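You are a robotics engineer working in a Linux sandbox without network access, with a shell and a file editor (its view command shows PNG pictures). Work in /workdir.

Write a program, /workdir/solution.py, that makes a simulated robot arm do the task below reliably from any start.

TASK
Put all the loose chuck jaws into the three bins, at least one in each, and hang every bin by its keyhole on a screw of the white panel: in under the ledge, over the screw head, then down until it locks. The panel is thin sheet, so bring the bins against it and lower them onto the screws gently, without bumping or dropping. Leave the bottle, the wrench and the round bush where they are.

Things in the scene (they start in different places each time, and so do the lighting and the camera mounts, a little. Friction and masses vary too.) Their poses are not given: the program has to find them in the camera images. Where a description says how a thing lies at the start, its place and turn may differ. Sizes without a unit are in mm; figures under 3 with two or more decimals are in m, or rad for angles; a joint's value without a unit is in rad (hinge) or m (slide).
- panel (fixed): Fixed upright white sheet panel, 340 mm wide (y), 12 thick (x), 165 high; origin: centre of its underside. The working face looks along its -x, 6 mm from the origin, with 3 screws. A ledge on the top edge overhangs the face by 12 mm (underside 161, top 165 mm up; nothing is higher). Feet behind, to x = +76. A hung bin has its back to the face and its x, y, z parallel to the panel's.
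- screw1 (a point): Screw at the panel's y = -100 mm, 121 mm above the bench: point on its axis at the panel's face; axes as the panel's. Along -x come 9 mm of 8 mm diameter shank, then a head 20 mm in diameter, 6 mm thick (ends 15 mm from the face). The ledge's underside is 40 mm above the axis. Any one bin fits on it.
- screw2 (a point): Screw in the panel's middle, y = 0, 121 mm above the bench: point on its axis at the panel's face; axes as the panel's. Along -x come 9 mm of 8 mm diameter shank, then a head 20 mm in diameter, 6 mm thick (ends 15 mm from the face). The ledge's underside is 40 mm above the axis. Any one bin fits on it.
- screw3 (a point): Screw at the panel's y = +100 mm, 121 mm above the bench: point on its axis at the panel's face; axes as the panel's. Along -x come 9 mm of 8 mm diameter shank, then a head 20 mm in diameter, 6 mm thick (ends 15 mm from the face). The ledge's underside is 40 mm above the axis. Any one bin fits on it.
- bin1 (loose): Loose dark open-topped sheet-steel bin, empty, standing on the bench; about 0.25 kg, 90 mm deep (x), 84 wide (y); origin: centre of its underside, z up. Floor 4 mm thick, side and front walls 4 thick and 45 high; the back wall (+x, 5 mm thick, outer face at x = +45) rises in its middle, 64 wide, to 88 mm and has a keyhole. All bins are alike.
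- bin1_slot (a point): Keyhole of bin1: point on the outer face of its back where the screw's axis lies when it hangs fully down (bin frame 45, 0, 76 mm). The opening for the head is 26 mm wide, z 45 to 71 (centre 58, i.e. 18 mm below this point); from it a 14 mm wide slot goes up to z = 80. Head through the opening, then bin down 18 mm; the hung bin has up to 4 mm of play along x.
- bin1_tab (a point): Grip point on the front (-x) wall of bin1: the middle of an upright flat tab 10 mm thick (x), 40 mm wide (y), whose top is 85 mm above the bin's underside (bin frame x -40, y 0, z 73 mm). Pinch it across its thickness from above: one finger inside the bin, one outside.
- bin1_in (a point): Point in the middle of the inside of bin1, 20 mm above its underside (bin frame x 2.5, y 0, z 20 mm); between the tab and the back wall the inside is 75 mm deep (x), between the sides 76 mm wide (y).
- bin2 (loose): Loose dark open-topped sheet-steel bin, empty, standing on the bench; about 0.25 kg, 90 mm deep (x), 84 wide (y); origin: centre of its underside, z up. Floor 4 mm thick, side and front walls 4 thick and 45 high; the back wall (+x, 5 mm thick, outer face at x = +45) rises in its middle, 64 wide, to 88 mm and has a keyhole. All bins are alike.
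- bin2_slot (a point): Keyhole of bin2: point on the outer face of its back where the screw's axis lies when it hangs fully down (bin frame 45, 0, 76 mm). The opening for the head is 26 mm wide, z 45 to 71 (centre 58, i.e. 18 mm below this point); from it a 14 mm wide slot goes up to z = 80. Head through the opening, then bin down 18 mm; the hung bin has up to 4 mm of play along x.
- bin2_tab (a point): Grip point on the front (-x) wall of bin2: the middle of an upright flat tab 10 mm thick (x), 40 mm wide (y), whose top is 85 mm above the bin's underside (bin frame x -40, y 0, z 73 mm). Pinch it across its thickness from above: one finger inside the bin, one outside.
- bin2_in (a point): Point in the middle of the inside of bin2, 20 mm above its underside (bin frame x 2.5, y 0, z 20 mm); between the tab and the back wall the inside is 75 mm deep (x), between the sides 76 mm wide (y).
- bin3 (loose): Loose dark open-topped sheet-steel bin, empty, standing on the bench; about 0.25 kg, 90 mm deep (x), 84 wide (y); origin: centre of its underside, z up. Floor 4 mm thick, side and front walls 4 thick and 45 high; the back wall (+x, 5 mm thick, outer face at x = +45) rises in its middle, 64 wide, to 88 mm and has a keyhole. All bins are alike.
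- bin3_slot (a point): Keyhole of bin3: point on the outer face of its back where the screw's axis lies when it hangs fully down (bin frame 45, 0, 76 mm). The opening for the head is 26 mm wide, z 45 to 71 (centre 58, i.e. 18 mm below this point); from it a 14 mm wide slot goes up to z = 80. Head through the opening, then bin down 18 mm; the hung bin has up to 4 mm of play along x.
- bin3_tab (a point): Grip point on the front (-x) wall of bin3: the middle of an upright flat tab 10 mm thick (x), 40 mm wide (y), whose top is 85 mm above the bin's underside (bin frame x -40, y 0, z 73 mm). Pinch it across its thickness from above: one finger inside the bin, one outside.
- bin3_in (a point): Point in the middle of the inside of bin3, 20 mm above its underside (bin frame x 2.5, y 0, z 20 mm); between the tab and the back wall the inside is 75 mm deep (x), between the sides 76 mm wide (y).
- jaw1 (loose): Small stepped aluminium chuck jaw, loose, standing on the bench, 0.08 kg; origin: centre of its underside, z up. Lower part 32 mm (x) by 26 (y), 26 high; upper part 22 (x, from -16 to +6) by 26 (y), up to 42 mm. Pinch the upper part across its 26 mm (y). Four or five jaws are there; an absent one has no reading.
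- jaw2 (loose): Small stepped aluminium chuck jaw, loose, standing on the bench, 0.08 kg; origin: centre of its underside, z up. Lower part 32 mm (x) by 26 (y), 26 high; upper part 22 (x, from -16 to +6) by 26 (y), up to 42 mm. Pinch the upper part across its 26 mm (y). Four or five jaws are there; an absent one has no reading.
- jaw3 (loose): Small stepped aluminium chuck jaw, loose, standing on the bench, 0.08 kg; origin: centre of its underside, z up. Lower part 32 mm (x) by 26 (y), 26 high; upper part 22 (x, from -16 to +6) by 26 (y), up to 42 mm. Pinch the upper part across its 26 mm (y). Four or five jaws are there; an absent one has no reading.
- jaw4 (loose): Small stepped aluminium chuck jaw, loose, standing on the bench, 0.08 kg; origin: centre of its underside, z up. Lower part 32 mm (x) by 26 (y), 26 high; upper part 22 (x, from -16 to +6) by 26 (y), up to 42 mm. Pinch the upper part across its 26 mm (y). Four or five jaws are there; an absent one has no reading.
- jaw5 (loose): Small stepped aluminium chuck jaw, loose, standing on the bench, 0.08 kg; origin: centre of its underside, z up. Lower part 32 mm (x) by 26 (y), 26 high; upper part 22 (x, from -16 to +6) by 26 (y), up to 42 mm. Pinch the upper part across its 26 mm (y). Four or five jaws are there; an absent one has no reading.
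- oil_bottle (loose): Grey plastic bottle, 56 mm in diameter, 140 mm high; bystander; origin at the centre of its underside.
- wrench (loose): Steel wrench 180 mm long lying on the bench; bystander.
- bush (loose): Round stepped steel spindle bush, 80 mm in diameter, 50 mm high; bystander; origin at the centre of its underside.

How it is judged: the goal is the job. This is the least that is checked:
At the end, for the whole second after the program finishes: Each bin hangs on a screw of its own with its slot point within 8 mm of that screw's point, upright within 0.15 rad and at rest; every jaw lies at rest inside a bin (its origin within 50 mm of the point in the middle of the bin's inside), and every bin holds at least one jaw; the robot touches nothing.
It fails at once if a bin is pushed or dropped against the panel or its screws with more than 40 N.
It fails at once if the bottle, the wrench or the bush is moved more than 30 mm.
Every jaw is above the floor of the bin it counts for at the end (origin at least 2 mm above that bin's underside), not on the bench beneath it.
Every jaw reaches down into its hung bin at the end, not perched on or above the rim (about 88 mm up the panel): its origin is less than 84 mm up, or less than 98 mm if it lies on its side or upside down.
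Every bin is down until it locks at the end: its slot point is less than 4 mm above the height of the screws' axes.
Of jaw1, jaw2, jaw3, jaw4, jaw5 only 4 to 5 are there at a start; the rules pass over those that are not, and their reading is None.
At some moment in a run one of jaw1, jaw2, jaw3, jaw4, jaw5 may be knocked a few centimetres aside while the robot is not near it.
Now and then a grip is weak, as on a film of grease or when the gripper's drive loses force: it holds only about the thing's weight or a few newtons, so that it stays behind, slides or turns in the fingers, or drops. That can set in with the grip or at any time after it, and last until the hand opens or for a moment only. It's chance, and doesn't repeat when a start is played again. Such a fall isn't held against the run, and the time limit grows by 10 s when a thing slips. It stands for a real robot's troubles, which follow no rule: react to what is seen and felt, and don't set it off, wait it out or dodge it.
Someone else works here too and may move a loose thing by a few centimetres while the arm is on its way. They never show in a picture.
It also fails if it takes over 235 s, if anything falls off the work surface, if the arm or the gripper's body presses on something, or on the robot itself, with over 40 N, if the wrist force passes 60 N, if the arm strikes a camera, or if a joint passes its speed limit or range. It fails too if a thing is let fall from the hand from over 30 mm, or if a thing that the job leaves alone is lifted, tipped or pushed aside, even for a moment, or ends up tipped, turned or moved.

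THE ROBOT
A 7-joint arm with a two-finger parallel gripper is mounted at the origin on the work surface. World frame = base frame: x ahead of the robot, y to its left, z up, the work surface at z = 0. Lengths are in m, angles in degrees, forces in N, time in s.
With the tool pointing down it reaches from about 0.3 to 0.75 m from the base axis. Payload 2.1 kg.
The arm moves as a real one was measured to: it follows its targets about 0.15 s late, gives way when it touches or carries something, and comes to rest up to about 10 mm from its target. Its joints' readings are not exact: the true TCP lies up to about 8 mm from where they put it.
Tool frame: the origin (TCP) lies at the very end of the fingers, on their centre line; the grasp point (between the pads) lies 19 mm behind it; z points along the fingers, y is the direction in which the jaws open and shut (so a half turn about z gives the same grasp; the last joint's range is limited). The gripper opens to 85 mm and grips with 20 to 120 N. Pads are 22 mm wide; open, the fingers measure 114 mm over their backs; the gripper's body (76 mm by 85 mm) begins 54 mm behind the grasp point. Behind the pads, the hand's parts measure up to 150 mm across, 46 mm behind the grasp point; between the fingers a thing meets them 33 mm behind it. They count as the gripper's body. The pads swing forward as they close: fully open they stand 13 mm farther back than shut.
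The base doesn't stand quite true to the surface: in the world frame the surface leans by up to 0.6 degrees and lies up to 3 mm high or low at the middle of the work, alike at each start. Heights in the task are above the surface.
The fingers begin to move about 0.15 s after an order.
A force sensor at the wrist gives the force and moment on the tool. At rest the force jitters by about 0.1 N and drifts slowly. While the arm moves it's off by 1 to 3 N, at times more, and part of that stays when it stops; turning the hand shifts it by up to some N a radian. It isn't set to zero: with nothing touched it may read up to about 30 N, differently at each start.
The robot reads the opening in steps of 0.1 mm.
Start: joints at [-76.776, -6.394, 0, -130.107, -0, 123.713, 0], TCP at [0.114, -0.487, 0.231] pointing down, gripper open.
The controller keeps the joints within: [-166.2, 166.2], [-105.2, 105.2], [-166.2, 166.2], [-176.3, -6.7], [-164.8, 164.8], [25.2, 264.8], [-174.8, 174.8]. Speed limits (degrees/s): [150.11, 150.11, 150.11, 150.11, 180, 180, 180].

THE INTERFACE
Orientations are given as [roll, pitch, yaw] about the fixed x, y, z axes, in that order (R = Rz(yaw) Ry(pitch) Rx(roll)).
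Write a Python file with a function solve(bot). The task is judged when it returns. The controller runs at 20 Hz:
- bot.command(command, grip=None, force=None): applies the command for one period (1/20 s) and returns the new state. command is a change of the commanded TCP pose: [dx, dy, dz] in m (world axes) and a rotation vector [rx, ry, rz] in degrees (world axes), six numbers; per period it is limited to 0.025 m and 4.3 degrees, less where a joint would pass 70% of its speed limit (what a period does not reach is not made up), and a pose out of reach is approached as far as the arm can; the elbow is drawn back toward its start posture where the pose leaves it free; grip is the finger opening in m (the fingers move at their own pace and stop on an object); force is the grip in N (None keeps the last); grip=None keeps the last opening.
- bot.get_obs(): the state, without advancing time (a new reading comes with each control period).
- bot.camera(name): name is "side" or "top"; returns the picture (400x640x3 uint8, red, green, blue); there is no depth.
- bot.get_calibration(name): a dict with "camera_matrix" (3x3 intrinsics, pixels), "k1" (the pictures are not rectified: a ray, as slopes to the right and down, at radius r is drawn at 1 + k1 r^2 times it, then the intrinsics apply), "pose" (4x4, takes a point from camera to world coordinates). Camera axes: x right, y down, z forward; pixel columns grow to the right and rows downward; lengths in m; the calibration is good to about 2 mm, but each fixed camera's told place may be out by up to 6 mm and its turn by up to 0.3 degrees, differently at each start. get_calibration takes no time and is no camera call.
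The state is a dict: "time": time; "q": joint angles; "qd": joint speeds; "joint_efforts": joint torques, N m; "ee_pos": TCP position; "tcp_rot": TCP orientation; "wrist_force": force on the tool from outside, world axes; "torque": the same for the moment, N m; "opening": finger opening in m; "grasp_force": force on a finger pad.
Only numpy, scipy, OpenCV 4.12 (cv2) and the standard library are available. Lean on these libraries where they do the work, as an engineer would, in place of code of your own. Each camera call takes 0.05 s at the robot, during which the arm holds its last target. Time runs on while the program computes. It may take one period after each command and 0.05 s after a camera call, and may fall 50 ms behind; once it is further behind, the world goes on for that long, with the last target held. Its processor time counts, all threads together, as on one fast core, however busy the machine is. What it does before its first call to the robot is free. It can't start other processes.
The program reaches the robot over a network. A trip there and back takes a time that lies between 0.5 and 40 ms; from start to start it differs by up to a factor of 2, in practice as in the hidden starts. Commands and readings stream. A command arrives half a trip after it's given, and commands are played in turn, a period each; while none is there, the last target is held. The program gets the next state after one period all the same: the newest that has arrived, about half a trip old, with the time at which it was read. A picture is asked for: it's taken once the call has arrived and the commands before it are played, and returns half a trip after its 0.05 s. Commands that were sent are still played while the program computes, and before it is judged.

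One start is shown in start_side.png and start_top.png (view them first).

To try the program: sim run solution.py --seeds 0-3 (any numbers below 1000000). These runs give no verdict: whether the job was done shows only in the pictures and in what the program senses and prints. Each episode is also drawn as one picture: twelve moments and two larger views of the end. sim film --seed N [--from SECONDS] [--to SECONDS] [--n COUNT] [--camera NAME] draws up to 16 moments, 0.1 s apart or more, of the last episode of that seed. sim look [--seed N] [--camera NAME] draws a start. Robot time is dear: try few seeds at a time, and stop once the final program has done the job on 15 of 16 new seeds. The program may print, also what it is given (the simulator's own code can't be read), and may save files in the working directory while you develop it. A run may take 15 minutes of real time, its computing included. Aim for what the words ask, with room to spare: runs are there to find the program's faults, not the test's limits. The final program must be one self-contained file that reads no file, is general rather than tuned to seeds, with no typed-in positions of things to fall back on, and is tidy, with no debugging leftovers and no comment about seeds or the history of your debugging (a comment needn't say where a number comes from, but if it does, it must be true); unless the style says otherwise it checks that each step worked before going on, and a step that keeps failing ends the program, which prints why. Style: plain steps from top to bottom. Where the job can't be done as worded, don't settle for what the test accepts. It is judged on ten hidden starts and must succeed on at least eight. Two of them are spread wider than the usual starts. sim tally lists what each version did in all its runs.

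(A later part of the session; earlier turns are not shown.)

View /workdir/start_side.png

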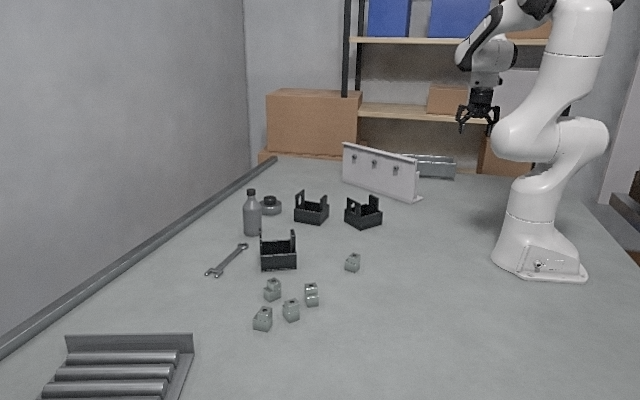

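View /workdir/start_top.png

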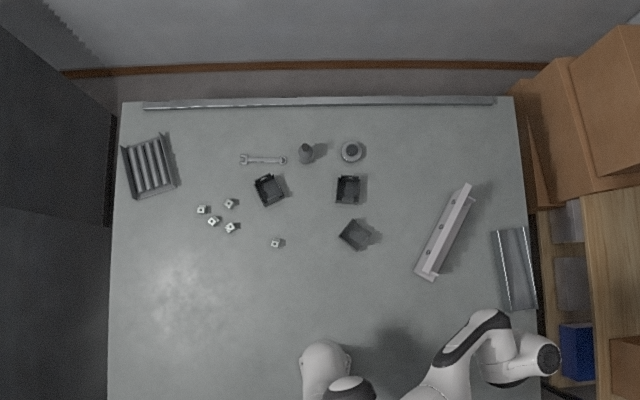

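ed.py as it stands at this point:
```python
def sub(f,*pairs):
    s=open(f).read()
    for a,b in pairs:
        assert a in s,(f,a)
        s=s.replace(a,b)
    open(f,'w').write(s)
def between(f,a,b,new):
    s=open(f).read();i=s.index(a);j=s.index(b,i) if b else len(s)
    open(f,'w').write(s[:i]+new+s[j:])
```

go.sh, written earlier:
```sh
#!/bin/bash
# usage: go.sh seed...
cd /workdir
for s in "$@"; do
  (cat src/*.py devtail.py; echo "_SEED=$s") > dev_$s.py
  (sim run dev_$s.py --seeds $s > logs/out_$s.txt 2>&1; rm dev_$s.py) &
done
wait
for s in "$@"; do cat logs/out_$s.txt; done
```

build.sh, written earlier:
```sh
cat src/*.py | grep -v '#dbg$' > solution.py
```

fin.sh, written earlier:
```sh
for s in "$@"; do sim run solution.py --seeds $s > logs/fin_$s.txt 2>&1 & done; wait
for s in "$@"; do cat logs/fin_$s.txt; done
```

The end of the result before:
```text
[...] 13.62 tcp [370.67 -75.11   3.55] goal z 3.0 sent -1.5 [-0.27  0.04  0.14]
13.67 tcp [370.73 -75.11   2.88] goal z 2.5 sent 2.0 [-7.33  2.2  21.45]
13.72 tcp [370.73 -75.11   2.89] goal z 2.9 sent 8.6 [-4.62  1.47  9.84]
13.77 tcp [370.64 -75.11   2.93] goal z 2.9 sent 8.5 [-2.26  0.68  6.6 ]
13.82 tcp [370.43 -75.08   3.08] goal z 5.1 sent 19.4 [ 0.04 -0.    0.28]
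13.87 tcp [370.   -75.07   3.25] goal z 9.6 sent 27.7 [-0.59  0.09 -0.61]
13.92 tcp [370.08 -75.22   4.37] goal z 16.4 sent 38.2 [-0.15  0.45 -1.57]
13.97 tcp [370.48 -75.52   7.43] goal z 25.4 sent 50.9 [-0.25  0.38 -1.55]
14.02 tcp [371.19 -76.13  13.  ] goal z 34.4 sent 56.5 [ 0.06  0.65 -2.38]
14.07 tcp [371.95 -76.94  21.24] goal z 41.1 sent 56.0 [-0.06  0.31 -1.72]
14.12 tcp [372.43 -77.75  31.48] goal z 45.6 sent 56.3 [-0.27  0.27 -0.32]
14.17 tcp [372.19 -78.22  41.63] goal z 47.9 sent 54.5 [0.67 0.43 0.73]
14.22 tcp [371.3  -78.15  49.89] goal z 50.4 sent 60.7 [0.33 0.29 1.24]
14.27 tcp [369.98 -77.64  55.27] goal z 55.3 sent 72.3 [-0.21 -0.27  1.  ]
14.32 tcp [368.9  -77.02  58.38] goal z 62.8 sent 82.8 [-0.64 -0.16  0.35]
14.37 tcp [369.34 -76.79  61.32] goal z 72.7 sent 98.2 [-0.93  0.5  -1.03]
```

```bash
cd /workdir; cat src/5_arm.py; cat go.sh fin.sh stoptail.py
```

```bash
cd /workdir; cat src/7_job.py
```

```text

# ---------------------------------------------------------------- moving the arm

WRIST_RANGE = 168 * DEG


class Upset(Exception):
    """Something unexpected was seen or felt; the step has to be started again."""


def wrist_angle(hand):
    """The last joint's angle for a hand that points down."""
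    return wrap(np.arctan2(hand[1, 3], hand[0, 3]) - yaw_of(hand))


def within_range(hand):
    """The hand turned as little as is needed to keep the last joint in range."""
    angle = wrist_angle(hand)
    return shifted(hand, [0, 0, 0, 0, 0, angle - np.clip(angle, -WRIST_RANGE, WRIST_RANGE)])


def line(start, goal, pivot=np.eye(4)):
    """A path for the hand, with the pivot (tool frame) going straight and the last joint going the way it can.

    Returns its length, its angle, and the pose as a function of the share covered.
    """
    bearing = np.arctan2(goal[1, 3], goal[0, 3]) - np.arctan2(start[1, 3], start[0, 3])
    spin = np.array([0, 0, 0, 0, 0, bearing - wrist_angle(goal) + wrist_angle(start)])
    first, back = start @ pivot, np.linalg.inv(pivot)
    rest = difference(goal @ pivot, shifted(first, spin))
    return (np.linalg.norm(rest[:3]), abs(spin[5]) + np.linalg.norm(rest[3:]),
            lambda share: shifted(shifted(first, share * spin), share * rest) @ back)


class Hold:
    """A thing between the fingers: its pose T in the tool frame, and the opening and force of the grip."""

    def __init__(self, thing, grip, opening, force, weight):
        self.thing, self.T, self.opening, self.force, self.weight = thing, np.linalg.inv(grip), opening, force, weight
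        self.watched = True         # whether the arm stops as soon as the grip gives way
        self.gave_way = False

    def is_firm(self, state):
        return abs(state["opening"] - self.opening) < 2 * MM and state["grasp_force"] > 0.4 * self.force


class Arm:
    """Makes the TCP follow a goal pose, making up for the friction and the give in the joints."""

    PERIOD, LAG = 0.05, 3                                           # s; periods that the arm runs late
    JOINT_SPRING = np.diag([40, 30, 50, 25, 35, 25, 10.0])          # N m / rad
    FLANGE_SPRING = np.diag([750, 750, 750, 15, 15, 15.0])          # N / m and N m / rad
    JOINT_DAMPER = np.diag([4, 6, 5, 5, 3, 2, 1.0])                 # N m s / rad
    FLANGE_DAMPER = np.diag([37, 37, 37, 2, 2, 2.0])                # N s / m and N m s / rad
    MOVING_MASS = np.diag([4, 4, 4, 0, 0, 0.0])                     # kg, as if at the flange
    FRICTION = np.array([0.15, 1.45, 0.15, 0.8, 0.6, 0.75, 0.25])   # N m
    SAG = np.array([0, -0.75, 0, 0.28, 0, 0.09, 0])                 # N m
    TRIM = np.array([1.5, 1.5, 1.5, 1.2, 0.7, 0.6, 0.3])            # N m, most that the integral may add
    JOINT_STEP = np.array([4.4] * 4 + [5.4] * 3) * DEG              # per period; the controller would drop more
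    BAND = np.array([0.2, 0.1, 0.2, 0.1, 0.3, 0.15, 0.4]) * DEG     # error at which all friction is made up

    def __init__(self, bot, rig):
        self.bot, self.rig = bot, rig
        self.state = bot.get_obs()
        self.sent = joint_frames(self.q)[6] @ pose(z=TOOL)
        self.trim = np.zeros(7)
        self.held = None                # a Hold
        self.spread = 85                # mm that the empty fingers were last opened to
        self.halt()

    @property
    def q(self):
        return np.array(self.state["q"]) * DEG

    @property
    def tcp(self):
        return self.rig.tcp(self.q)

    @property
    def goal(self):
        return self.goals[-1]

    @property
    def force(self):
        return np.array(self.state["wrist_force"])

    @property
    def opening(self):
        return self.state["opening"]

    def outline(self):
        """Points along the arm from its base to the fingertips."""
        joints = np.vstack([np.zeros(3), joint_frames(self.q)[[0, 2, 3, 4, 6], :3, 3], self.tcp[:3, 3]])
        return np.linspace(joints[:-1], joints[1:], 6).reshape(-1, 3)

    def as_things(self, hand):
        """The hand at this pose, and what it holds."""
        if self.held:
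            return [Thing(hand_shape(round(self.held.opening / MM)), hand),
                    Thing(self.held.thing.shape, hand @ self.held.T)]
        return [Thing(hand_shape(self.spread), hand)]

    def halt(self):
        """Make the present pose the goal."""
        self.goals = [self.tcp] * (self.LAG + 1)

    def step(self, goal, grip=None, force=None):
        frames, tcp = joint_frames(self.q), self.tcp
        J, at_flange = jacobian(frames, TOOL), jacobian(frames, FLANGE)
        spring = at_flange.T @ self.FLANGE_SPRING @ at_flange + self.JOINT_SPRING
        self.goals = self.goals[1:] + [goal]
        to_joints = np.linalg.pinv(J)
        behind = to_joints @ difference(self.goals[0], tcp)
        ahead = to_joints @ difference(goal, self.goals[0])
        speed, speed_before = (to_joints @ difference(*self.goals[i:i - 2:-1]) / self.PERIOD for i in (-1, -2))
        drive = (0.9 * (at_flange.T @ self.FLANGE_DAMPER @ at_flange + self.JOINT_DAMPER) @ speed
                 + at_flange.T @ self.MOVING_MASS @ at_flange @ (speed - speed_before) / self.PERIOD)
        if np.abs(ahead).max() < 1.2 * DEG:
            self.trim += np.clip(0.12 * spring.diagonal() * behind, -0.08, 0.08)
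            self.trim = np.clip(self.trim, -self.TRIM, self.TRIM)
        else:
            self.trim *= 0.85
        torque = (self.SAG + self.trim + drive + (self.held.weight if self.held else 0) * J[2]
                  + self.FRICTION * np.clip((behind + 0.5 * ahead) / self.BAND, -1, 1))
        offset = J @ np.linalg.solve(spring, torque) + difference(frames[6] @ pose(z=TOOL), tcp)
        change = difference(shifted(goal, offset), self.sent)
        if abs(self.q[6]) > WRIST_RANGE + 2 * DEG and change[5] * self.q[6] < 0:
            change[5] = 0
        change /= max(1, np.linalg.norm(change[:3]) / 0.024, np.linalg.norm(change[3:]) / (4.25 * DEG),
                      np.abs(to_joints @ change / self.JOINT_STEP).max())
        self.sent = shifted(self.sent, change)
        self.state = self.bot.command(np.r_[change[:3], change[3:] / DEG], grip, force)
        if self.held and not self.held.is_firm(self.state):
            self.held.gave_way = True
            if self.held.watched:
                self.held.watched = False
                self.brake()
                raise Upset("the grip gave way")

    def brake(self):
        """Come smoothly to a stop without going any lower."""
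        pace = difference(self.goal, self.goals[-2])
        for share in (0.75, 0.5, 0.25, 0, 0, 0):
            self.step(shifted(self.goal, share * pace * [1, 1, pace[2] > 0, 1, 1, 1]))

    def wait(self, seconds, grip=None, force=None):
        for _ in range(round(seconds / self.PERIOD)):
            self.step(self.goal, grip, force)

    def settle(self, within=1 * MM, seconds=1.5):
        good = 0
        for _ in range(round(seconds / self.PERIOD)):
            self.step(self.goal)
            error = difference(self.goal, self.tcp)
            good = good + 1 if max(np.linalg.norm(error[:3]), 0.1 * np.linalg.norm(error[3:])) < within else 0
            if good == 3:
                return
        self.resync()

    def resync(self):
        """At rest in free space: if the controller has dropped part of a command, allow for that from now on."""
        error = difference(self.goal, self.tcp)
        if np.linalg.norm(error[:3]) > 8 * MM or np.linalg.norm(error[3:]) > 2 * DEG:
            print("   RESYNC", error)  #dbg
            self.sent = shifted(self.sent, -error)
            self.wait(0.5)

    def move(self, goal, speed=0.38, pivot=np.eye(4)):
        """Go straight to the goal through what should be free space."""
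        length, angle, path = line(self.goal, goal, pivot)
        ramp = np.clip(np.sqrt(length + 0.1 * angle), 0.1, 0.45)
        cruise = max(length / speed, angle / (78 * DEG), ramp)
        pace = np.convolve(np.ones(int(np.ceil(cruise / self.PERIOD))), np.ones(round(ramp / self.PERIOD)))
        unloaded = self.force
        for share in np.cumsum(pace) / pace.sum():
            self.step(path(share))
            if np.linalg.norm(self.force - unloaded) > 18:
                away = (self.force - unloaded) / np.linalg.norm(self.force - unloaded)
                self.halt()
                self.feel(away, 0.010, 0.04, 8)
                raise Upset("the hand ran into something")

    def feel(self, direction, distance, speed, limit):
        """Creep along a direction; stop and return True if something pushes back with more than limit."""
        start, direction = self.goal, np.asarray(direction, float)
        count = max(1, int(np.ceil(distance / speed / self.PERIOD)))
        unloaded, trim = self.force, self.trim.copy()
        for share in np.minimum(np.arange(1, count + self.LAG + 1) / count, 1):
            self.step(shifted(start, np.r_[direction * distance * share, 0, 0, 0]))
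            if (unloaded - self.force) @ direction > limit:
                reached = (self.tcp[:3, 3] - start[:3, 3]) @ direction
                self.goals = [shifted(start, np.r_[direction * reached, 0, 0, 0])] * (self.LAG + 1)
                self.trim = trim
                return True
        return False

    def lower(self, z, speed, limit=5):
        """Creep down until the TCP is at height z; True if something stops it first."""
        return self.feel([0, 0, -1], max(self.goal[2, 3] - z, 0), speed, limit)

    def close(self, force):
        """Shut the fingers and return the opening at which they stop."""
        self.wait(0.3, 0.0, force)
        for _ in range(15):
            before = self.opening
            self.wait(0.1)
            if abs(self.opening - before) < 0.25 * MM:
                break
        return self.opening

    def open(self, spread):
        self.spread = spread
        self.step(self.goal, spread * MM)

    def release(self, spread):
        """Open the fingers to spread mm, slowly at first so that the thing held settles."""
        self.held = None
        for grip in np.linspace(self.opening, min(self.opening + 0.010, spread * MM), 6):
            self.step(self.goal, grip)
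        self.open(spread)
        self.wait(0.3)

#!/bin/bash
# usage: go.sh seed...
cd /workdir
for s in "$@"; do
  (cat src/*.py $EXTRA devtail.py; echo "$VARS"; echo "_SEED=$s") > dev_$s.py
  (sim run dev_$s.py --seeds $s > logs/out_$s.txt 2>&1; rm dev_$s.py) &
done
wait
for s in "$@"; do cat logs/out_$s.txt; done
for s in "$@"; do sim run solution.py --seeds $s > logs/fin_$s.txt 2>&1 & done; wait
for s in "$@"; do cat logs/fin_$s.txt; done

_st=Arm.step
def _s(self,goal,grip=None,force=None):
    _st(self,goal,grip,force)
    if not hasattr(self,'F0'):self.F0=self.force
    if self.state['time']>7.2:print(round(self.state['time'],2),'tcp',self.tcp[:3,3]*1e3,'goal',round(goal[2,3]*1e3,1),'sent',round(self.sent[2,3]*1e3,1),self.force-self.F0,flush=True)
    if np.linalg.norm(self.force-self.F0)>35 or self.state['time']>10:raise Failed('end of test')
Arm.step=_s
```

```text

# ---------------------------------------------------------------- getting about

def room(things, others):
    return min(thing.clearance(others) for thing in things)


def travel(arm, scene, goal, lowest=0.0, via=None):
    """Go up, across and down to the goal, no higher than is needed to clear everything."""
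    start, others = arm.goal, scene.things()
    pivot = arm.held.T if arm.held else np.eye(4)
    margin = np.clip(min(room(arm.as_things(raised(T, max(lowest - T[2, 3], 0))), others) for T in (start, goal)) - MM,
                     3 * MM, 15 * MM)

    def routes():
        for height in np.arange(max(lowest, min(start[2, 3], goal[2, 3])), 0.29, 0.02):
            first, last = (raised(T, max(height - T[2, 3], 0)) for T in (start, goal))
            yield [first, last]
            if via is not None:
                yield [first, raised(via, height - via[2, 3]), last]

    def is_clear(route):
        for a, b in zip(route, route[1:]):
            length, angle, path = line(a, b, pivot)
            for share in np.linspace(0, 1, int((length + 0.1 * angle) / 0.02) + 2):
                if room(arm.as_things(path(share)), others) < margin:
                    return False
        return True

    route = next(filter(is_clear, routes()), None)
    if route is None:
        raise Upset("there is no free way for the hand")
    for T in route + [goal]:
        if np.abs(difference(T, arm.goal)).max() > 0.5 * MM:
            arm.move(T, 0.3 if arm.held else 0.38, pivot)


def look(arm, scene):
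    """Draw the hand back out of both cameras' way and find everything again.

    If something is then missing, the arm may be hiding it: look once more with the arm to one side.
    """
    angle = np.clip(wrist_angle(arm.goal), -120 * DEG, 120 * DEG)
    for x, y, z in (0.28, 0, 0.14 if arm.held else 0.25), (0.16, -0.28, 0.27):
        travel(arm, scene, hand_pose(x, y, z, np.arctan2(y, x) - angle), 0.12)
        arm.wait(0.1)
        trouble = scene.look()
        if arm.held or not trouble and (scene.jaws or scene.missing_jaws() <= 0):
            return
        print("   trouble", trouble, scene.missing_jaws())  #dbg
    if trouble:
        raise Failed(trouble)


def hover(arm, scene, thing, hand, lowest):
    """Go to a pose over a thing; False if the thing is no longer where it was seen."""
    travel(arm, scene, hand, lowest)
    arm.wait(0.15)
    if scene.doubted is not None and apart(scene.doubted, thing.T) < 3 * MM:
        return True                     # it seemed moved before, and a full look found it in the same place
    if not scene.still_there(thing):
        scene.doubted = thing.T
        return False
    return True


# ---------------------------------------------------------------- picking up and setting down

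HALF_TURN = pose(yaw=np.pi)
TAB_GRIP = hand_pose(-0.040, 0, 0.057, np.pi / 2)           # the hand in the bin's frame
BACK_GRIP = hand_pose(0.0425, 0, 0.064, np.pi / 2)
JAW_WEIGHT, BIN_WEIGHT = 0.8, 2.5                           # N
ENOUGH_ROOM = 0.012


def best_grip(grip, source, destination):
    """The grip or its half turn, whichever suits the last joint better at both ends."""
    def cost(option):
        angles = np.abs([wrist_angle(source @ option), wrist_angle(destination @ option)])
        return 20 * np.maximum(angles - WRIST_RANGE, 0) @ [1, 3] + angles.sum()
    return min((grip, grip @ HALF_TURN), key=cost)


def pinch(arm, scene, thing, hand, spread, widths, force):
    """Come down over a thing with the fingers spread mm open and shut them; return the opening on it."""
    hand = within_range(hand)
    above = thing.shape.high[:, 2].max() - hand[2, 3]
    arm.open(spread)
    if not hover(arm, scene, thing, raised(hand, above + 0.035), 0.11):
        raise Upset("the thing has been moved")
    arm.move(raised(hand, above + 0.010), 0.12)
    arm.settle(2 * MM, 0.6)
    if arm.lower(hand[2, 3], 0.04):
        if thing.shape is JAW and arm.tcp[2, 3] < 0.032:        # on its step
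            scene.felt_otherwise(thing)
        raise Upset("the fingers came down on something")
    arm.settle(1.2 * MM, 0.7)
    opening = arm.close(force)
    print("   picked", round(opening * 1e3, 1), difference(arm.tcp, hand)[:3] * 1e3)  #dbg
    if not widths[0] <= opening / MM <= widths[1]:
        if thing in scene.jaws and opening < 2 * MM:
            scene.empty_places.append(hand)
        else:
            scene.felt_otherwise(thing)
        arm.release(max(spread, round(opening / MM) + 6))
        raise Upset(f"the fingers shut to {opening / MM:.0f} mm, which isn't the thing's width")
    return opening


def pick_bin(arm, scene, thing, grip, thickness):
    opening = pinch(arm, scene, thing, thing.T @ grip, thickness + 18, (thickness - 3, thickness + 1), 80)
    arm.held = Hold(thing, grip, opening, 80, BIN_WEIGHT + JAW_WEIGHT * thing.jaws)
    if thing.clearance([scene.panel]) < 0.022:              # draw it out from under the screws
        arm.move(raised(arm.goal, 0.008))
        arm.move(shifted(arm.goal, np.r_[-0.025 * scene.panel.T[:3, 0], 0, 0, 0]), 0.1)


def set_down(arm, scene, spot=None):
    """Stand what is still in the hand on the bench, by feel, and let go: at a spot, or at the nearest free place."""
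    held = arm.held
    held.watched = spot is not None
    arm.wait(0.2)
    grip, origin = np.linalg.inv(held.T), (arm.goal @ held.T)[:3, 3]
    if spot is None and arm.opening > 0.6 * held.opening and apart(arm.goal @ held.T, held.thing.T) > 0.012:
        spot = next(iter(scene.free_spots(held.thing.shape.radius + 0.005, origin)), held.thing.T[:3, 3])
    if spot is not None:
        over = within_range(pose(*(spot - origin)[:2]) @ arm.goal)
        travel(arm, scene, raised(over, max(grip[2, 3] + 0.03 - over[2, 3], 0)))
    held.watched = False
    if arm.opening > 0.6 * held.opening:
        if not arm.lower(grip[2, 3] + 0.008, 0.035):
            arm.lower(grip[2, 3] - 0.004, 0.015, held.weight + 2)
    if held.thing.shape is BIN:
        held.thing.T = pose(*(arm.goal @ held.T)[:2, 3], 0, yaw_of(arm.goal @ held.T))
    arm.release(round(max(arm.opening, held.opening) / MM) + 14)


def make_room(arm, scene, needed, own, others):
    """If one of the others takes up needed space, move it if it is a bin, or else move the own bin.

    Returns whether a bin was moved. Jaws in the way are left to the fingers' sense of touch.
    """
    blockers = [t for t in others if t is not own and t not in scene.jaws
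                and room(needed, [t]) < (0.5 * MM if t in scene.bins else 4 * MM)]
    if not blockers:
        return False
    thing = blockers[0] if blockers[0] in scene.bins else own
    if thing not in scene.bins:
        scene.empty_places.append(thing.T)
        raise Upset("what looks like a jaw is too close to a thing that is to be left alone")
    others = scene.things(thing)
    grips = [(Thing(hand_shape(28), thing.T @ grip).clearance(others, ENOUGH_ROOM), grip, thickness)
             for grip, thickness in ((TAB_GRIP, 10), (BACK_GRIP, 5))]
    space, grip, thickness = max(grips, key=lambda option: option[0])
    spots = [s for s in scene.free_spots(0.075, thing.T[:3, 3])
             if min(t.distance(s[None])[0] for t in (scene.panel, scene.bottle)) > 0.16]
    if space < 1 * MM or not spots:
        raise Failed("a bin is in the way and can't be moved")
    print("   shift", thing.T[:2, 3], spots[0], thickness, space)  #dbg
    pick_bin(arm, scene, thing, best_grip(grip, thing.T, pose(*spots[0], yaw_of(thing.T))), thickness)
    set_down(arm, scene, spots[0])
    return True


# ---------------------------------------------------------------- jaws into bins

def jaw_pinches(jaw):
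    """Ways to pinch a jaw, best first: the jaw with y across the fingers, the hand in its frame, the width (mm)."""
    if jaw.shape is JAW:
        return [(jaw, hand_pose(-0.006, 0, 0.023, 0), 26),
                (Thing(JAW_CROSSWISE, jaw.T @ pose(-0.005, 0, 0, -np.pi / 2)), hand_pose(0, 0, 0.031, 0), 22)]
    height = jaw.shape.high[:, 2].max()
    return [(jaw, hand_pose(-0.003, 0, max(0.014, height - 0.019), 0), round(2 * jaw.shape.high[0, 1] / MM))]


def berth(target, end, shape, gap):
    """A jaw on a bin's floor with its +x this far from the back (end 1) or the tab (end -1)."""
    x = 0.0025 + end * (0.0375 - gap - shape.high[:, 0].max())
    return target.T @ pose(x, 0, BIN_FLOOR, 0 if end > 0 else np.pi)


def choose_jaw(arm, scene):
    """The next jaw, how to pinch it and where to put it.

    Bins get their second jaw before the next is begun, which keeps an empty bin for a jaw that falls over.
    """
    empty = [b for b in scene.bins if not b.jaws]
    doubtful = [jaw for jaw in scene.jaws if jaw.shape is JAW and jaw.doubtful]
    none_to_spare = empty and len(scene.jaws) - len(doubtful) <= len(empty)
    targets = empty if none_to_spare else [b for b in scene.bins if b.jaws < 2]
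    options = []
    for jaw in scene.jaws:
        for rank, (pinched, grip, width) in enumerate(jaw_pinches(jaw)):
            space = Thing(hand_shape(width + 14), pinched.T @ grip).clearance(scene.things(jaw), 6 * MM)
            length = 2 * pinched.shape.high[:, 0].max()
            for target, end in itertools.product(targets, (1, -1)):
                spare = target.free_length(end) - length
                there = berth(target, end, pinched.shape, 0.001)
                turned = best_grip(grip, pinched.T, there)
                angles = np.array([wrist_angle(arm.goal), wrist_angle(pinched.T @ turned), wrist_angle(there @ turned)])
                space_there = Thing(hand_shape(36), there @ turned).clearance(scene.things(target, *scene.jaws), 6 * MM)
                cost = (np.abs(np.diff(angles)).sum() + 50 * np.maximum(np.abs(angles) - WRIST_RANGE, 0).sum()
                        + 8 * (target in empty) + 20 * rank + 30 * (jaw.shape is not JAW) + 70 * (jaw in doubtful)
                        + 5000 * max(0.006 - spare, 0) + 200 * (spare < 0) - 6000 * space - 3000 * space_there)
                options.append((cost, jaw, pinched, turned, width, target, end))
    if not options:
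        raise Failed("there is no room for the next jaw in any bin")
    return min(options, key=lambda o: o[0])[1:]


def stow_jaw(arm, scene):
    """Put one jaw into a bin."""
    jaw, pinched, grip, width, target, end = choose_jaw(arm, scene)
    shape = pinched.shape
    print("jaw", jaw.T[:2, 3], round(yaw_of(jaw.T) / DEG), width, "to", target.T[:2, 3], end, [(b.jaws, round(b.free_length(1) * 1e3), round(b.free_length(-1) * 1e3)) for b in scene.bins])  #dbg
    at_jaw = Thing(hand_shape(width + 14), pinched.T @ grip)
    at_bin = Thing(hand_shape(width + 10), berth(target, end, shape, 0.005) @ grip)
    if make_room(arm, scene, [at_jaw], jaw, scene.things()) or make_room(arm, scene, [at_bin], target, scene.things()):
        return

    # Pick it up and bring it over the bin, wherever that now stands.
    widths = (width - 2.5, width + 2.5) if jaw.shape is JAW else (20, 34)
    opening = pinch(arm, scene, jaw, pinched.T @ grip, width + (14 if jaw.shape is JAW else 20), widths, 40)
    picked_at = arm.q
    scene.jaws.remove(jaw)
    arm.held = Hold(pinched, grip, opening, 40, JAW_WEIGHT)
    for _ in range(3):
        spare = target.free_length(end) - 2 * shape.high[:, 0].max()
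        gap = max(spare / 2, 0.002) if target.jaws or jaw.shape is not JAW else 0.010
        off_the_wall = within_range(berth(target, end, shape, max(gap, 0.010)) @ grip)
        if hover(arm, scene, target, raised(off_the_wall, 0.092), 0.085):
            break
        look(arm, scene)
    else:
        raise Upset("the bin keeps moving")

    # Lower it past the tab and the back, then in; if it meets the rim or the other jaw, try a little to either side.
    arm.move(raised(off_the_wall, 0.052), 0.12)
    for shift in (0, -0.004, 0.004):
        hand = within_range(berth(target, end, shape, gap + shift) @ grip)
        arm.move(raised(hand, 0.052), 0.03)
        arm.settle(1 * MM, 1.0)
        arm.held.watched = False
        if not arm.lower(hand[2, 3] + 0.005, 0.03) or arm.tcp[2, 3] < hand[2, 3] + 0.018:
            break
        print("   blocked at", round(1e3 * (arm.tcp[2, 3] - hand[2, 3]), 1))  #dbg
        arm.move(raised(hand, 0.052))
        arm.held.watched = True
    else:
        raise Upset("the jaw won't go into the bin")

    # A first jaw goes up to the wall, to leave room for a second.
    if not target.jaws and jaw.shape is JAW:
        skew = max(opening - (width - 0.5) * MM, 0)
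        at_wall = within_range(berth(target, end, shape, 0.001 + skew) @ grip)
        arm.move(raised(at_wall, arm.goal[2, 3] - at_wall[2, 3]), 0.02)
    touched = arm.lower(hand[2, 3] - 0.006, 0.012, 3)
    print("   placed", touched, round(1e3 * (arm.tcp[2, 3] - hand[2, 3]), 1), arm.held.is_firm(arm.state))  #dbg
    if touched and shape is JAW and abs(arm.tcp[2, 3] - hand[2, 3]) < 2 * MM:
        scene.carry = (picked_at, jaw.pixel), arm.q, apply(arm.tcp @ arm.held.T, JAW_HOLE)
    if abs(arm.opening - opening) < 4 * MM:
        target.jaws += 1
    arm.release(round(opening / MM) + 11)
    arm.move(raised(arm.goal, 0.11 - arm.goal[2, 3]), 0.15)


# ---------------------------------------------------------------- bins onto screws

SEARCH = np.array([(0, 0), (3, 0), (-3, 0), (0, -3), (0, 3), (6, 0), (-6, 0), (4, -4), (-4, -4), (-4, 4), (4, 4)]) * MM


def offered(screw, depth, y=0.0, z=0.0):
    """The bin with its back this far from the panel and its keyhole's opening round the screw's axis."""
    return screw @ pose(-0.045 - depth, y, z - 0.058)


def bin_in_hand(T):
    return [Thing(BIN, T), Thing(hand_shape(28), T @ TAB_GRIP)]


def choose_bin(scene):
    """The next filled bin and its screw: with room for the hand at both ends, the middle screw first, the way short."""
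    screws = [scene.panel.T @ screw for screw in SCREWS]
    screws = [s for s in screws if all(apart(offered(s, 0), hung.T) > 0.04 for hung in scene.hung)]

    def cost(option):
        thing, screw = option
        space = min(ENOUGH_ROOM, room(bin_in_hand(thing.T)[1:], scene.things(thing)),
                    room(approach(screw), scene.things(thing, scene.panel, *scene.hung)))
        return apart(thing.T, screw) + 3 * apart(screw, scene.panel.T) - 100 * space
    return min(itertools.product([b for b in scene.bins if b.jaws], screws), key=cost)


def approach(screw):
    """The space that the bin and the hand take up in front of a screw."""
    return bin_in_hand(offered(screw, 0.027)) + bin_in_hand(offered(screw, 0, 0, -0.018))


def measure_held_bin(arm, scene):
    """Find how the bin sits in the hand: sideways by eye and, if it seems to have slid, in height by feel."""
    side = scene.picture("side", 3)
    hand, thing = arm.as_things(arm.tcp)
    others, start = scene.things() + [hand], arm.goal
    expected = thing.T  #dbg
    drops = np.arange(0, 0.025, 0.002)
    clarity = np.array([outline_clarity(side, raised(thing.T, -drop), others) for drop in drops])
    drop = drops[np.argmax(clarity)] if clarity.max() > 1.1 * clarity[:2].max() else 0
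    thing.T = raised(thing.T, -drop)
    share = fit(thing, [side], others, spread=(0, 4 * MM, 0, 0, 0, 0.5 * DEG))
    print("   held", round(share, 2), difference(np.linalg.inv(expected) @ thing.T, np.eye(4))[[1, 2, 5]] * [1e3, 1e3, 57], np.round(clarity * 1000))  #dbg
    if share < 0.45:                    # too dim to tell: go by how it was gripped
        thing.T = raised(arm.tcp @ arm.held.T, -drop)
    arm.held.T = np.linalg.inv(arm.tcp) @ thing.T
    if drop:
        bench = start[2, 3] - (start @ arm.held.T)[2, 3]
        if arm.lower(bench + 0.008, 0.04, 3) or not arm.lower(bench - drop - 0.004, 0.012, 2.5):
            raise Upset("the bin has slid in the fingers")
        arm.held.T = np.linalg.inv(arm.tcp) @ raised(arm.tcp @ arm.held.T, -0.001 - (arm.tcp @ arm.held.T)[2, 3])
        print("   felt", arm.tcp[2, 3])  #dbg
        if arm.tcp[2, 3] > TAB_GRIP[2, 3] + 0.012:
            raise Upset("the bin has slid in the fingers")
        arm.move(start, 0.1)


def thread(arm, scene, screw):
    """Bring the keyhole over the screw's head and lower the bin until the screw carries it.

    Returns whether that worked; if not, the bin is back in front of the screw or has left the hand.
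    """
    held, inward = arm.held, screw[:3, 0]
    grip = np.linalg.inv(held.T)

    def keyhole():
        return apply(np.linalg.inv(screw) @ arm.tcp @ held.T, [0.045, 0, 0.058])

    for aim in scene.aim + SEARCH:
        arm.move(offered(screw, 0.021, *aim) @ grip, 0.03)
        arm.settle(0.8 * MM, 1.2)
        print("   before", keyhole() * 1e3, end="")  #dbg
        arm.feel(inward, 0.031, 0.010, 3)
        print("   in", keyhole() * 1e3, end="")  #dbg
        if keyhole()[0] > -0.006 and arm.opening > 2 * MM:          # against the panel, not the head
            arm.move(shifted(arm.goal, np.r_[-2 * MM * inward, 0, 0, 0]))
            arm.wait(0.2)
            through, hanging = arm.goal, arm.force[2]
            arm.feel([0, 0, -1], 0.027, 0.010, held.weight + 1.5)
            print("   down", keyhole() * 1e3, round(arm.force[2] - hanging, 1))  #dbg
            carried = arm.force[2] - hanging > 0.6 * held.weight
            if keyhole()[2] < -0.0125 and (carried or held.gave_way):       # a weak grip lets it sink onto the screw
                scene.aim = aim
                return True
            arm.move(through, 0.02)
        arm.feel(-inward, max(keyhole()[0] + 0.021, 0), 0.02, 8)
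        if held.gave_way:
            break
    return False


def hang_bin(arm, scene):
    """Hang one bin on a free screw."""
    thing, screw = choose_bin(scene)
    print("bin", thing.T[:2, 3], round(yaw_of(thing.T) / DEG), "to", screw[:2, 3])  #dbg
    if (make_room(arm, scene, bin_in_hand(thing.T)[1:], thing, scene.things())
            or make_room(arm, scene, approach(screw), thing, scene.bins)):
        return

    # Carry it to just in front of the screw and line the keyhole up by eye.
    front = offered(screw, 0.027)
    grip = best_grip(TAB_GRIP, thing.T, front)
    pick_bin(arm, scene, thing, grip, 10)
    travel(arm, scene, front @ grip, (front @ grip)[2, 3], via=offered(screw, 0.09) @ grip)
    arm.settle(1 * MM, 1.0)
    measure_held_bin(arm, scene)
    arm.move(front @ np.linalg.inv(arm.held.T), 0.05)

    # Over the head, down, and let go. The next look tells whether it hangs.
    thing.screw, arm.held.watched = screw, False
    thing.seated = thread(arm, scene, screw)
    if not thing.seated:
        raise Upset("the keyhole won't go onto the screw")
    arm.release(28)
    arm.move(raised(arm.goal, 0.05), 0.12)


# ---------------------------------------------------------------- the job

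def calibrate(arm, scene):
    """Show the shut fingers to the side camera and touch the bench: near the panel, the bins and the jaws."""
    rig, side, used = scene.rig, scene.views[1], []
    arm.open(0)
    places = [apply(scene.panel.T, [-0.1, 0, 0])] + [np.mean([t.T[:3, 3] for t in group], 0)
                                                     for group in (scene.bins, scene.jaws) if group]

    def poses_near(place):
        for spot in scene.free_spots(0.03, place, 0.3):
            sight = rig.side.eye - spot
            hand = hand_pose(*spot[:2], 0.016, np.arctan2(sight[1], sight[0]))
            parts = [Thing(shape, hand @ T) for shape, T in SHUT_FINGERS]
            if (all(apart(hand, T) > 0.15 for T in used) and room(arm.as_things(hand), scene.things()) >= 0.03
                    and all(len(side.edges(p, scene.things())[0]) >= 0.8 * len(side.edges(p)[0]) for p in parts)):
                yield min((hand, hand @ HALF_TURN), key=lambda T: abs(wrist_angle(T) - wrist_angle(arm.goal)))

    for place in places + places:
        hand = next(poses_near(place), None)
        if hand is None or min(len(rig.finger_shots), len(rig.touches)) == 3:
            continue
        used.append(hand)
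        travel(arm, scene, raised(hand, 0.045), 0.11)
        arm.wait(0.1)
        if not arm.lower(hand[2, 3], 0.045):
            arm.settle(1 * MM, 0.5)
            view = scene.picture("side")
            rig.add_finger_shot(view, np.array(scene.bot.get_obs()["q"]) * DEG, scene.things())
            if arm.lower(-0.015, 0.010, 3):
                arm.wait(0.1)
                rig.touches.append(arm.q)
        arm.move(raised(arm.goal, 0.045))
    if min(len(rig.finger_shots), len(rig.touches)) < 2:
        raise Failed("I found no free places on the bench to calibrate at")
    scene.calibrate(3)
    scene.calibrate(1.5)
    print("calib", np.round(rig.errors, 1), np.array([rig.tcp(q)[2, 3] * 1e3 for q in rig.touches]), np.array([np.median(m.misses(rig.tcp(q))) for q, ms in rig.finger_shots for m in ms]))  #dbg


def attempt(step, arm, scene):
    """Do a step and look at the result. After an upset, set down what is in the hand."""
    print(round(arm.state["time"], 1), end=" ")  #dbg
    try:
        step(arm, scene)
    except Upset as why:
        print(round(arm.state["time"], 1), "UPSET", arm.opening, arm.state["grasp_force"], end=" ")  #dbg
        print("Starting again:", why)
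        if arm.held:
            set_down(arm, scene)
    look(arm, scene)


def repeat(step, arm, scene, progress, what):
    """Attempt a step until it makes progress."""
    before = progress()
    for _ in range(5):
        attempt(step, arm, scene)
        if progress() != before:
            return
    raise Failed(f"{what} failed five times running")


def solve(bot):
    np.set_printoptions(precision=2, suppress=True, linewidth=200)  #dbg
    try:
        # 1. Find everything and calibrate the cameras against the arm.
        arm = Arm(bot, Rig(Camera(bot.get_calibration("top")), Camera(bot.get_calibration("side"))))
        scene = Scene(bot, arm)
        calibrate(arm, scene)
        look(arm, scene)

        while scene.bins:
            # 2. Put the jaws into the bins while these stand on the bench.
            while scene.jaws:
                repeat(stow_jaw, arm, scene, lambda: (scene.stowed(), bool(scene.jaws)), "putting a jaw into a bin")
            if not any(b.jaws for b in scene.bins):
                raise Failed("a bin is empty and no jaw is to be seen")

            # 3. Hang the next bin.
            repeat(hang_bin, arm, scene, lambda: (len(scene.bins), len(scene.jaws)), "hanging a bin")

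        # 4. The last look has to show a jaw in every bin and none left over.
        if scene.jaws or scene.missing_jaws() > 0 or not all(b.jaws for b in scene.hung):
            raise Failed("the bins hang, but not all the jaws that I saw are in them")
        print("Done: three bins hang on the panel, with", [b.jaws for b in scene.hung], "jaws in them.")
        if scene.bush and room(scene.hung, [scene.bush]) == 0:
            print("But the bush stands under a screw, and that bin may be leaning on it.")
    except (Failed, Upset) as why:
        print("Stopped:", why)
```

```bash
cd /workdir; cat > p.py <<'EOF'
from ed import *
f='src/5_arm.py'
sub(f,('''        self.spread = 85                # mm that the empty fingers were last opened to
''','''        self.spread = 85                # mm that the empty fingers were last opened to
        self.before_touch = []          # the wrist force before each touch that the hand may still be leaning on
'''),
('''        unloaded = self.force
        for share in np.cumsum(pace) / pace.sum():
            self.step(path(share))
            if np.linalg.norm(self.force - unloaded) > 18:
                away = (self.force - unloaded) / np.linalg.norm(self.force - unloaded)
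                self.halt()
                self.feel(away, 0.010, 0.04, 8)
                raise Upset("the hand ran into something")
''','''        usual, self.before_touch = np.array(self.before_touch + [self.force]), []
        for share in np.cumsum(pace) / pace.sum():
            self.step(path(share))
            push = min(self.force - usual, key=np.linalg.norm)
            if np.linalg.norm(push) > 18:
                self.halt()
                self.feel(np.maximum(push, [-np.inf, -np.inf, 0]) / np.linalg.norm(push), 0.010, 0.04, 8)
                self.before_touch.append(usual[0])
                raise Upset("the hand ran into something")
'''),
('''                self.trim = trim
''','''                self.trim = trim
                self.before_touch.append(unloaded)
'''),
('''        """Go straight to the goal through what should be free space."""''','''        """Go straight to the goal through what should be free space; if it isn't, yield, but never downward."""'''))
EOF
python p.py; sh build.sh; awk 'length>120' solution.py; EXTRA=stoptail.py ./go.sh 133
```

```text
seed 133: ran (11.33 s, 2.33 s of it while the program computed)
  peaks (forces smoothed over 0.04 s; joint_speed as a share of its limit): {'wrist_N': 17.15, 'joint_speed': 0.38}; upsets: ['bin1 was moved 21 mm at 4.3 s']
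  printed:
    [0.4  0.32 0.36 0.03] panel [1.29 2.77] [-1.  -1.5]
    7.22 tcp [384.46 -14.48  16.85] goal 15.0 sent 12.4 [ 0.13 -0.05  0.15]
    7.28 tcp [384.45 -14.47  16.63] goal 14.5 sent 11.7 [ 0.05 -0.11  0.17]
    7.33 tcp [384.55 -14.56  16.2 ] goal 14.0 sent 10.9 [ 0.34 -0.11 -0.13]
    7.38 tcp [384.66 -14.74  15.55] goal 13.5 sent 10.1 [ 0.03 -0.23  0.14]
    7.42 tcp [384.94 -14.91  14.86] goal 13.0 sent 9.4 [-0.21 -0.38  0.18]
    7.47 tcp [385.19 -15.01  14.04] goal 12.5 sent 8.8 [ 0.32 -0.39  0.25]
    7.53 tcp [385.43 -15.03  13.16] goal 12.0 sent 8.2 [ 0.33 -0.27  0.1 ]
    7.58 tcp [385.59 -14.96  12.25] goal 11.5 sent 7.8 [ 0.25 -0.04  0.12]
    7.62 tcp [385.54 -14.85  11.34] goal 11.0 sent 9.7 [ 0.12 -0.03 -0.23]
    7.67 tcp [385.37 -14.74  10.48] goal 10.5 sent 12.7 [ 0.22  0.12 -0.21]
    7.72 tcp [384.94 -14.76   9.88] goal 10.0 sent 14.8 [ 0.04  0.11 -0.23]
    7.78 tcp [384.79 -14.92   9.77] goal 9.5 sent 13.9 [ 0.49 -0.05  0.15]
    7.83 tcp [384.72 -15.06   9.71] goal 9.0 sent 9.6 [-0.04  0.03  0.13]
    7.88 tcp [384.64 -15.16   9.63] goal 8.5 sent 5.7 [ 0.17 -0.03  0.05]
    7.92 tcp [384.63 -15.22   9.61] goal 8.0 sent 5.1 [0.13 0.09 0.09]
    7.97 tcp [384.82 -15.23   9.5 ] goal 7.5 sent 4.4 [ 0.23 -0.11  0.24]
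    8.03 tcp [385.09 -15.14   9.1 ] goal 7.0 sent 3.7 [-0.03 -0.16  0.19]
    8.07 tcp [385.15 -15.01   8.4 ] goal 6.5 sent 2.9 [ 0.18 -0.08  0.38]
    8.12 tcp [385.16 -14.88   7.55] goal 6.0 sent 2.2 [ 0.23 -0.26  0.23]
    8.18 tcp [385.11 -14.82   6.63] goal 5.5 sent 1.6 [ 0.29 -0.12  0.13]
    8.22 tcp [385.06 -14.8    5.69] goal 5.0 sent 1.3 [ 0.38 -0.14  0.23]
    8.28 tcp [384.81 -14.8    4.77] goal 4.5 sent 1.1 [ 0.1   0.05 -0.11]
    8.32 tcp [384.71 -14.83   4.04] goal 4.0 sent 3.3 [ 0.03 -0.04  0.15]
    8.38 tcp [384.86 -14.86   3.48] goal 3.5 sent 5.0 [ 0.15 -0.02  0.13]
    8.43 tcp [385.01 -14.97   3.23] goal 3.0 sent 6.2 [ 0.38  0.06 -0.1 ]
    8.47 tcp [384.99 -15.11   3.19] goal 2.5 sent 4.6 [-0.11 -0.16  0.39]
    8.53 tcp [384.9  -15.33   3.12] goal 2.0 sent 0.3 [ 0.21 -0.28  0.28]
    8.57 tcp [384.99 -15.57   3.09] goal 1.5 sent -1.3 [ 0.33 -0.27  0.37]
    8.62 tcp [385.   -15.73   2.95] goal 1.0 sent -2.0 [ 0.19 -0.57  0.36]
    8.68 tcp [385.01 -15.69   2.56] goal 0.5 sent -2.9 [-0.16 -0.18  0.64]
    8.72 tcp [385.1  -15.51   1.91] goal 0.0 sent -3.8 [-0.24 -0.13  1.58]
    8.78 tcp [385.22 -15.48   1.84] goal -0.5 sent -4.4 [-6.51 -1.84 14.43]
    8.82 tcp [385.25 -15.48   1.84] goal 1.8 sent 4.9 [-6.82  0.1  15.6 ]
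    8.88 tcp [385.24 -15.49   1.86] goal 1.8 sent 5.0 [-6.64  0.06 15.53]
    8.93 tcp [385.16 -15.48   1.95] goal 4.1 sent 18.3 [-0.51 -0.68  1.85]
    8.97 tcp [385.16 -15.49   1.98] goal 8.6 sent 26.8 [-0.15 -0.27  0.59]
    9.03 tcp [385.45 -15.65   2.82] goal 15.3 sent 37.5 [-0.2   0.08 -1.41]
    9.07 tcp [386.06 -16.23   5.66] goal 24.3 sent 50.3 [ 0.36  0.38 -1.84]
    9.12 tcp [386.75 -17.11  10.99] goal 33.3 sent 56.0 [-0.06  0.24 -2.76]
    9.18 tcp [387.65 -18.19  19.17] goal 40.1 sent 55.5 [ 0.38 -0.19 -1.84]
    9.22 tcp [388.26 -19.06  29.42] goal 44.6 sent 56.0 [ 1.32 -0.82 -0.71]
    9.28 tcp [388.19 -19.33  39.69] goal 46.8 sent 54.3 [ 1.26 -1.13  0.97]
    9.32 tcp [387.32 -18.99  48.1 ] goal 48.9 sent 59.0 [ 0.9  -1.29  1.72]
    9.38 tcp [385.92 -18.27  53.62] goal 53.2 sent 69.0 [ 0.44 -0.52  1.55]
    9.43 tcp [384.69 -17.39  56.72] goal 59.5 sent 77.1 [-0.47  0.16  0.23]
    9.47 tcp [384.92 -16.68  59.25] goal 67.9 sent 91.1 [-0.53  0.58 -1.02]
    9.53 tcp [386.58 -16.33  62.69] goal 78.4 sent 105.1 [-0.16  0.2  -0.92]
    9.57 tcp [386.93 -16.63  67.7 ] goal 88.9 sent 112.5 [-0.87  0.15 -1.64]
    9.62 tcp [387.13 -17.54  75.63] goal 97.4 sent 114.3 [ 0.19 -0.19 -1.37]
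    9.68 tcp [387.84 -18.58  86.14] goal 103.7 sent 117.1 [ 0.71 -0.43  0.51]
    9.72 tcp [388.01 -19.3   97.09] goal 107.9 sent 117.3 [ 1.12 -0.7   1.03]
    9.78 tcp [387.37 -19.48 106.48] goal 110.0 sent 116.0 [ 1.13 -0.46  2.48]
    9.82 tcp [385.9  -19.17 113.17] goal 110.0 sent 111.4 [ 0.05 -0.54  1.7 ]
    9.88 tcp [384.29 -18.52 116.85] goal 110.0 sent 107.3 [-0.62 -0.28  1.78]
    9.93 tcp [383.48 -16.62 117.67] goal 110.0 sent 107.5 [-1.11 -0.94  1.22]
    9.97 tcp [384.19 -12.7  116.82] goal 110.0 sent 107.2 [-1.48 -1.15  0.47]
    10.03 tcp [387.07  -7.17 115.59] goal 110.0 sent 106.8 [-0.86 -0.93 -0.11]
    Stopped: end of test
seed 133 drawn, picture: /workdir/pics/film_96_133.png
1 run
```

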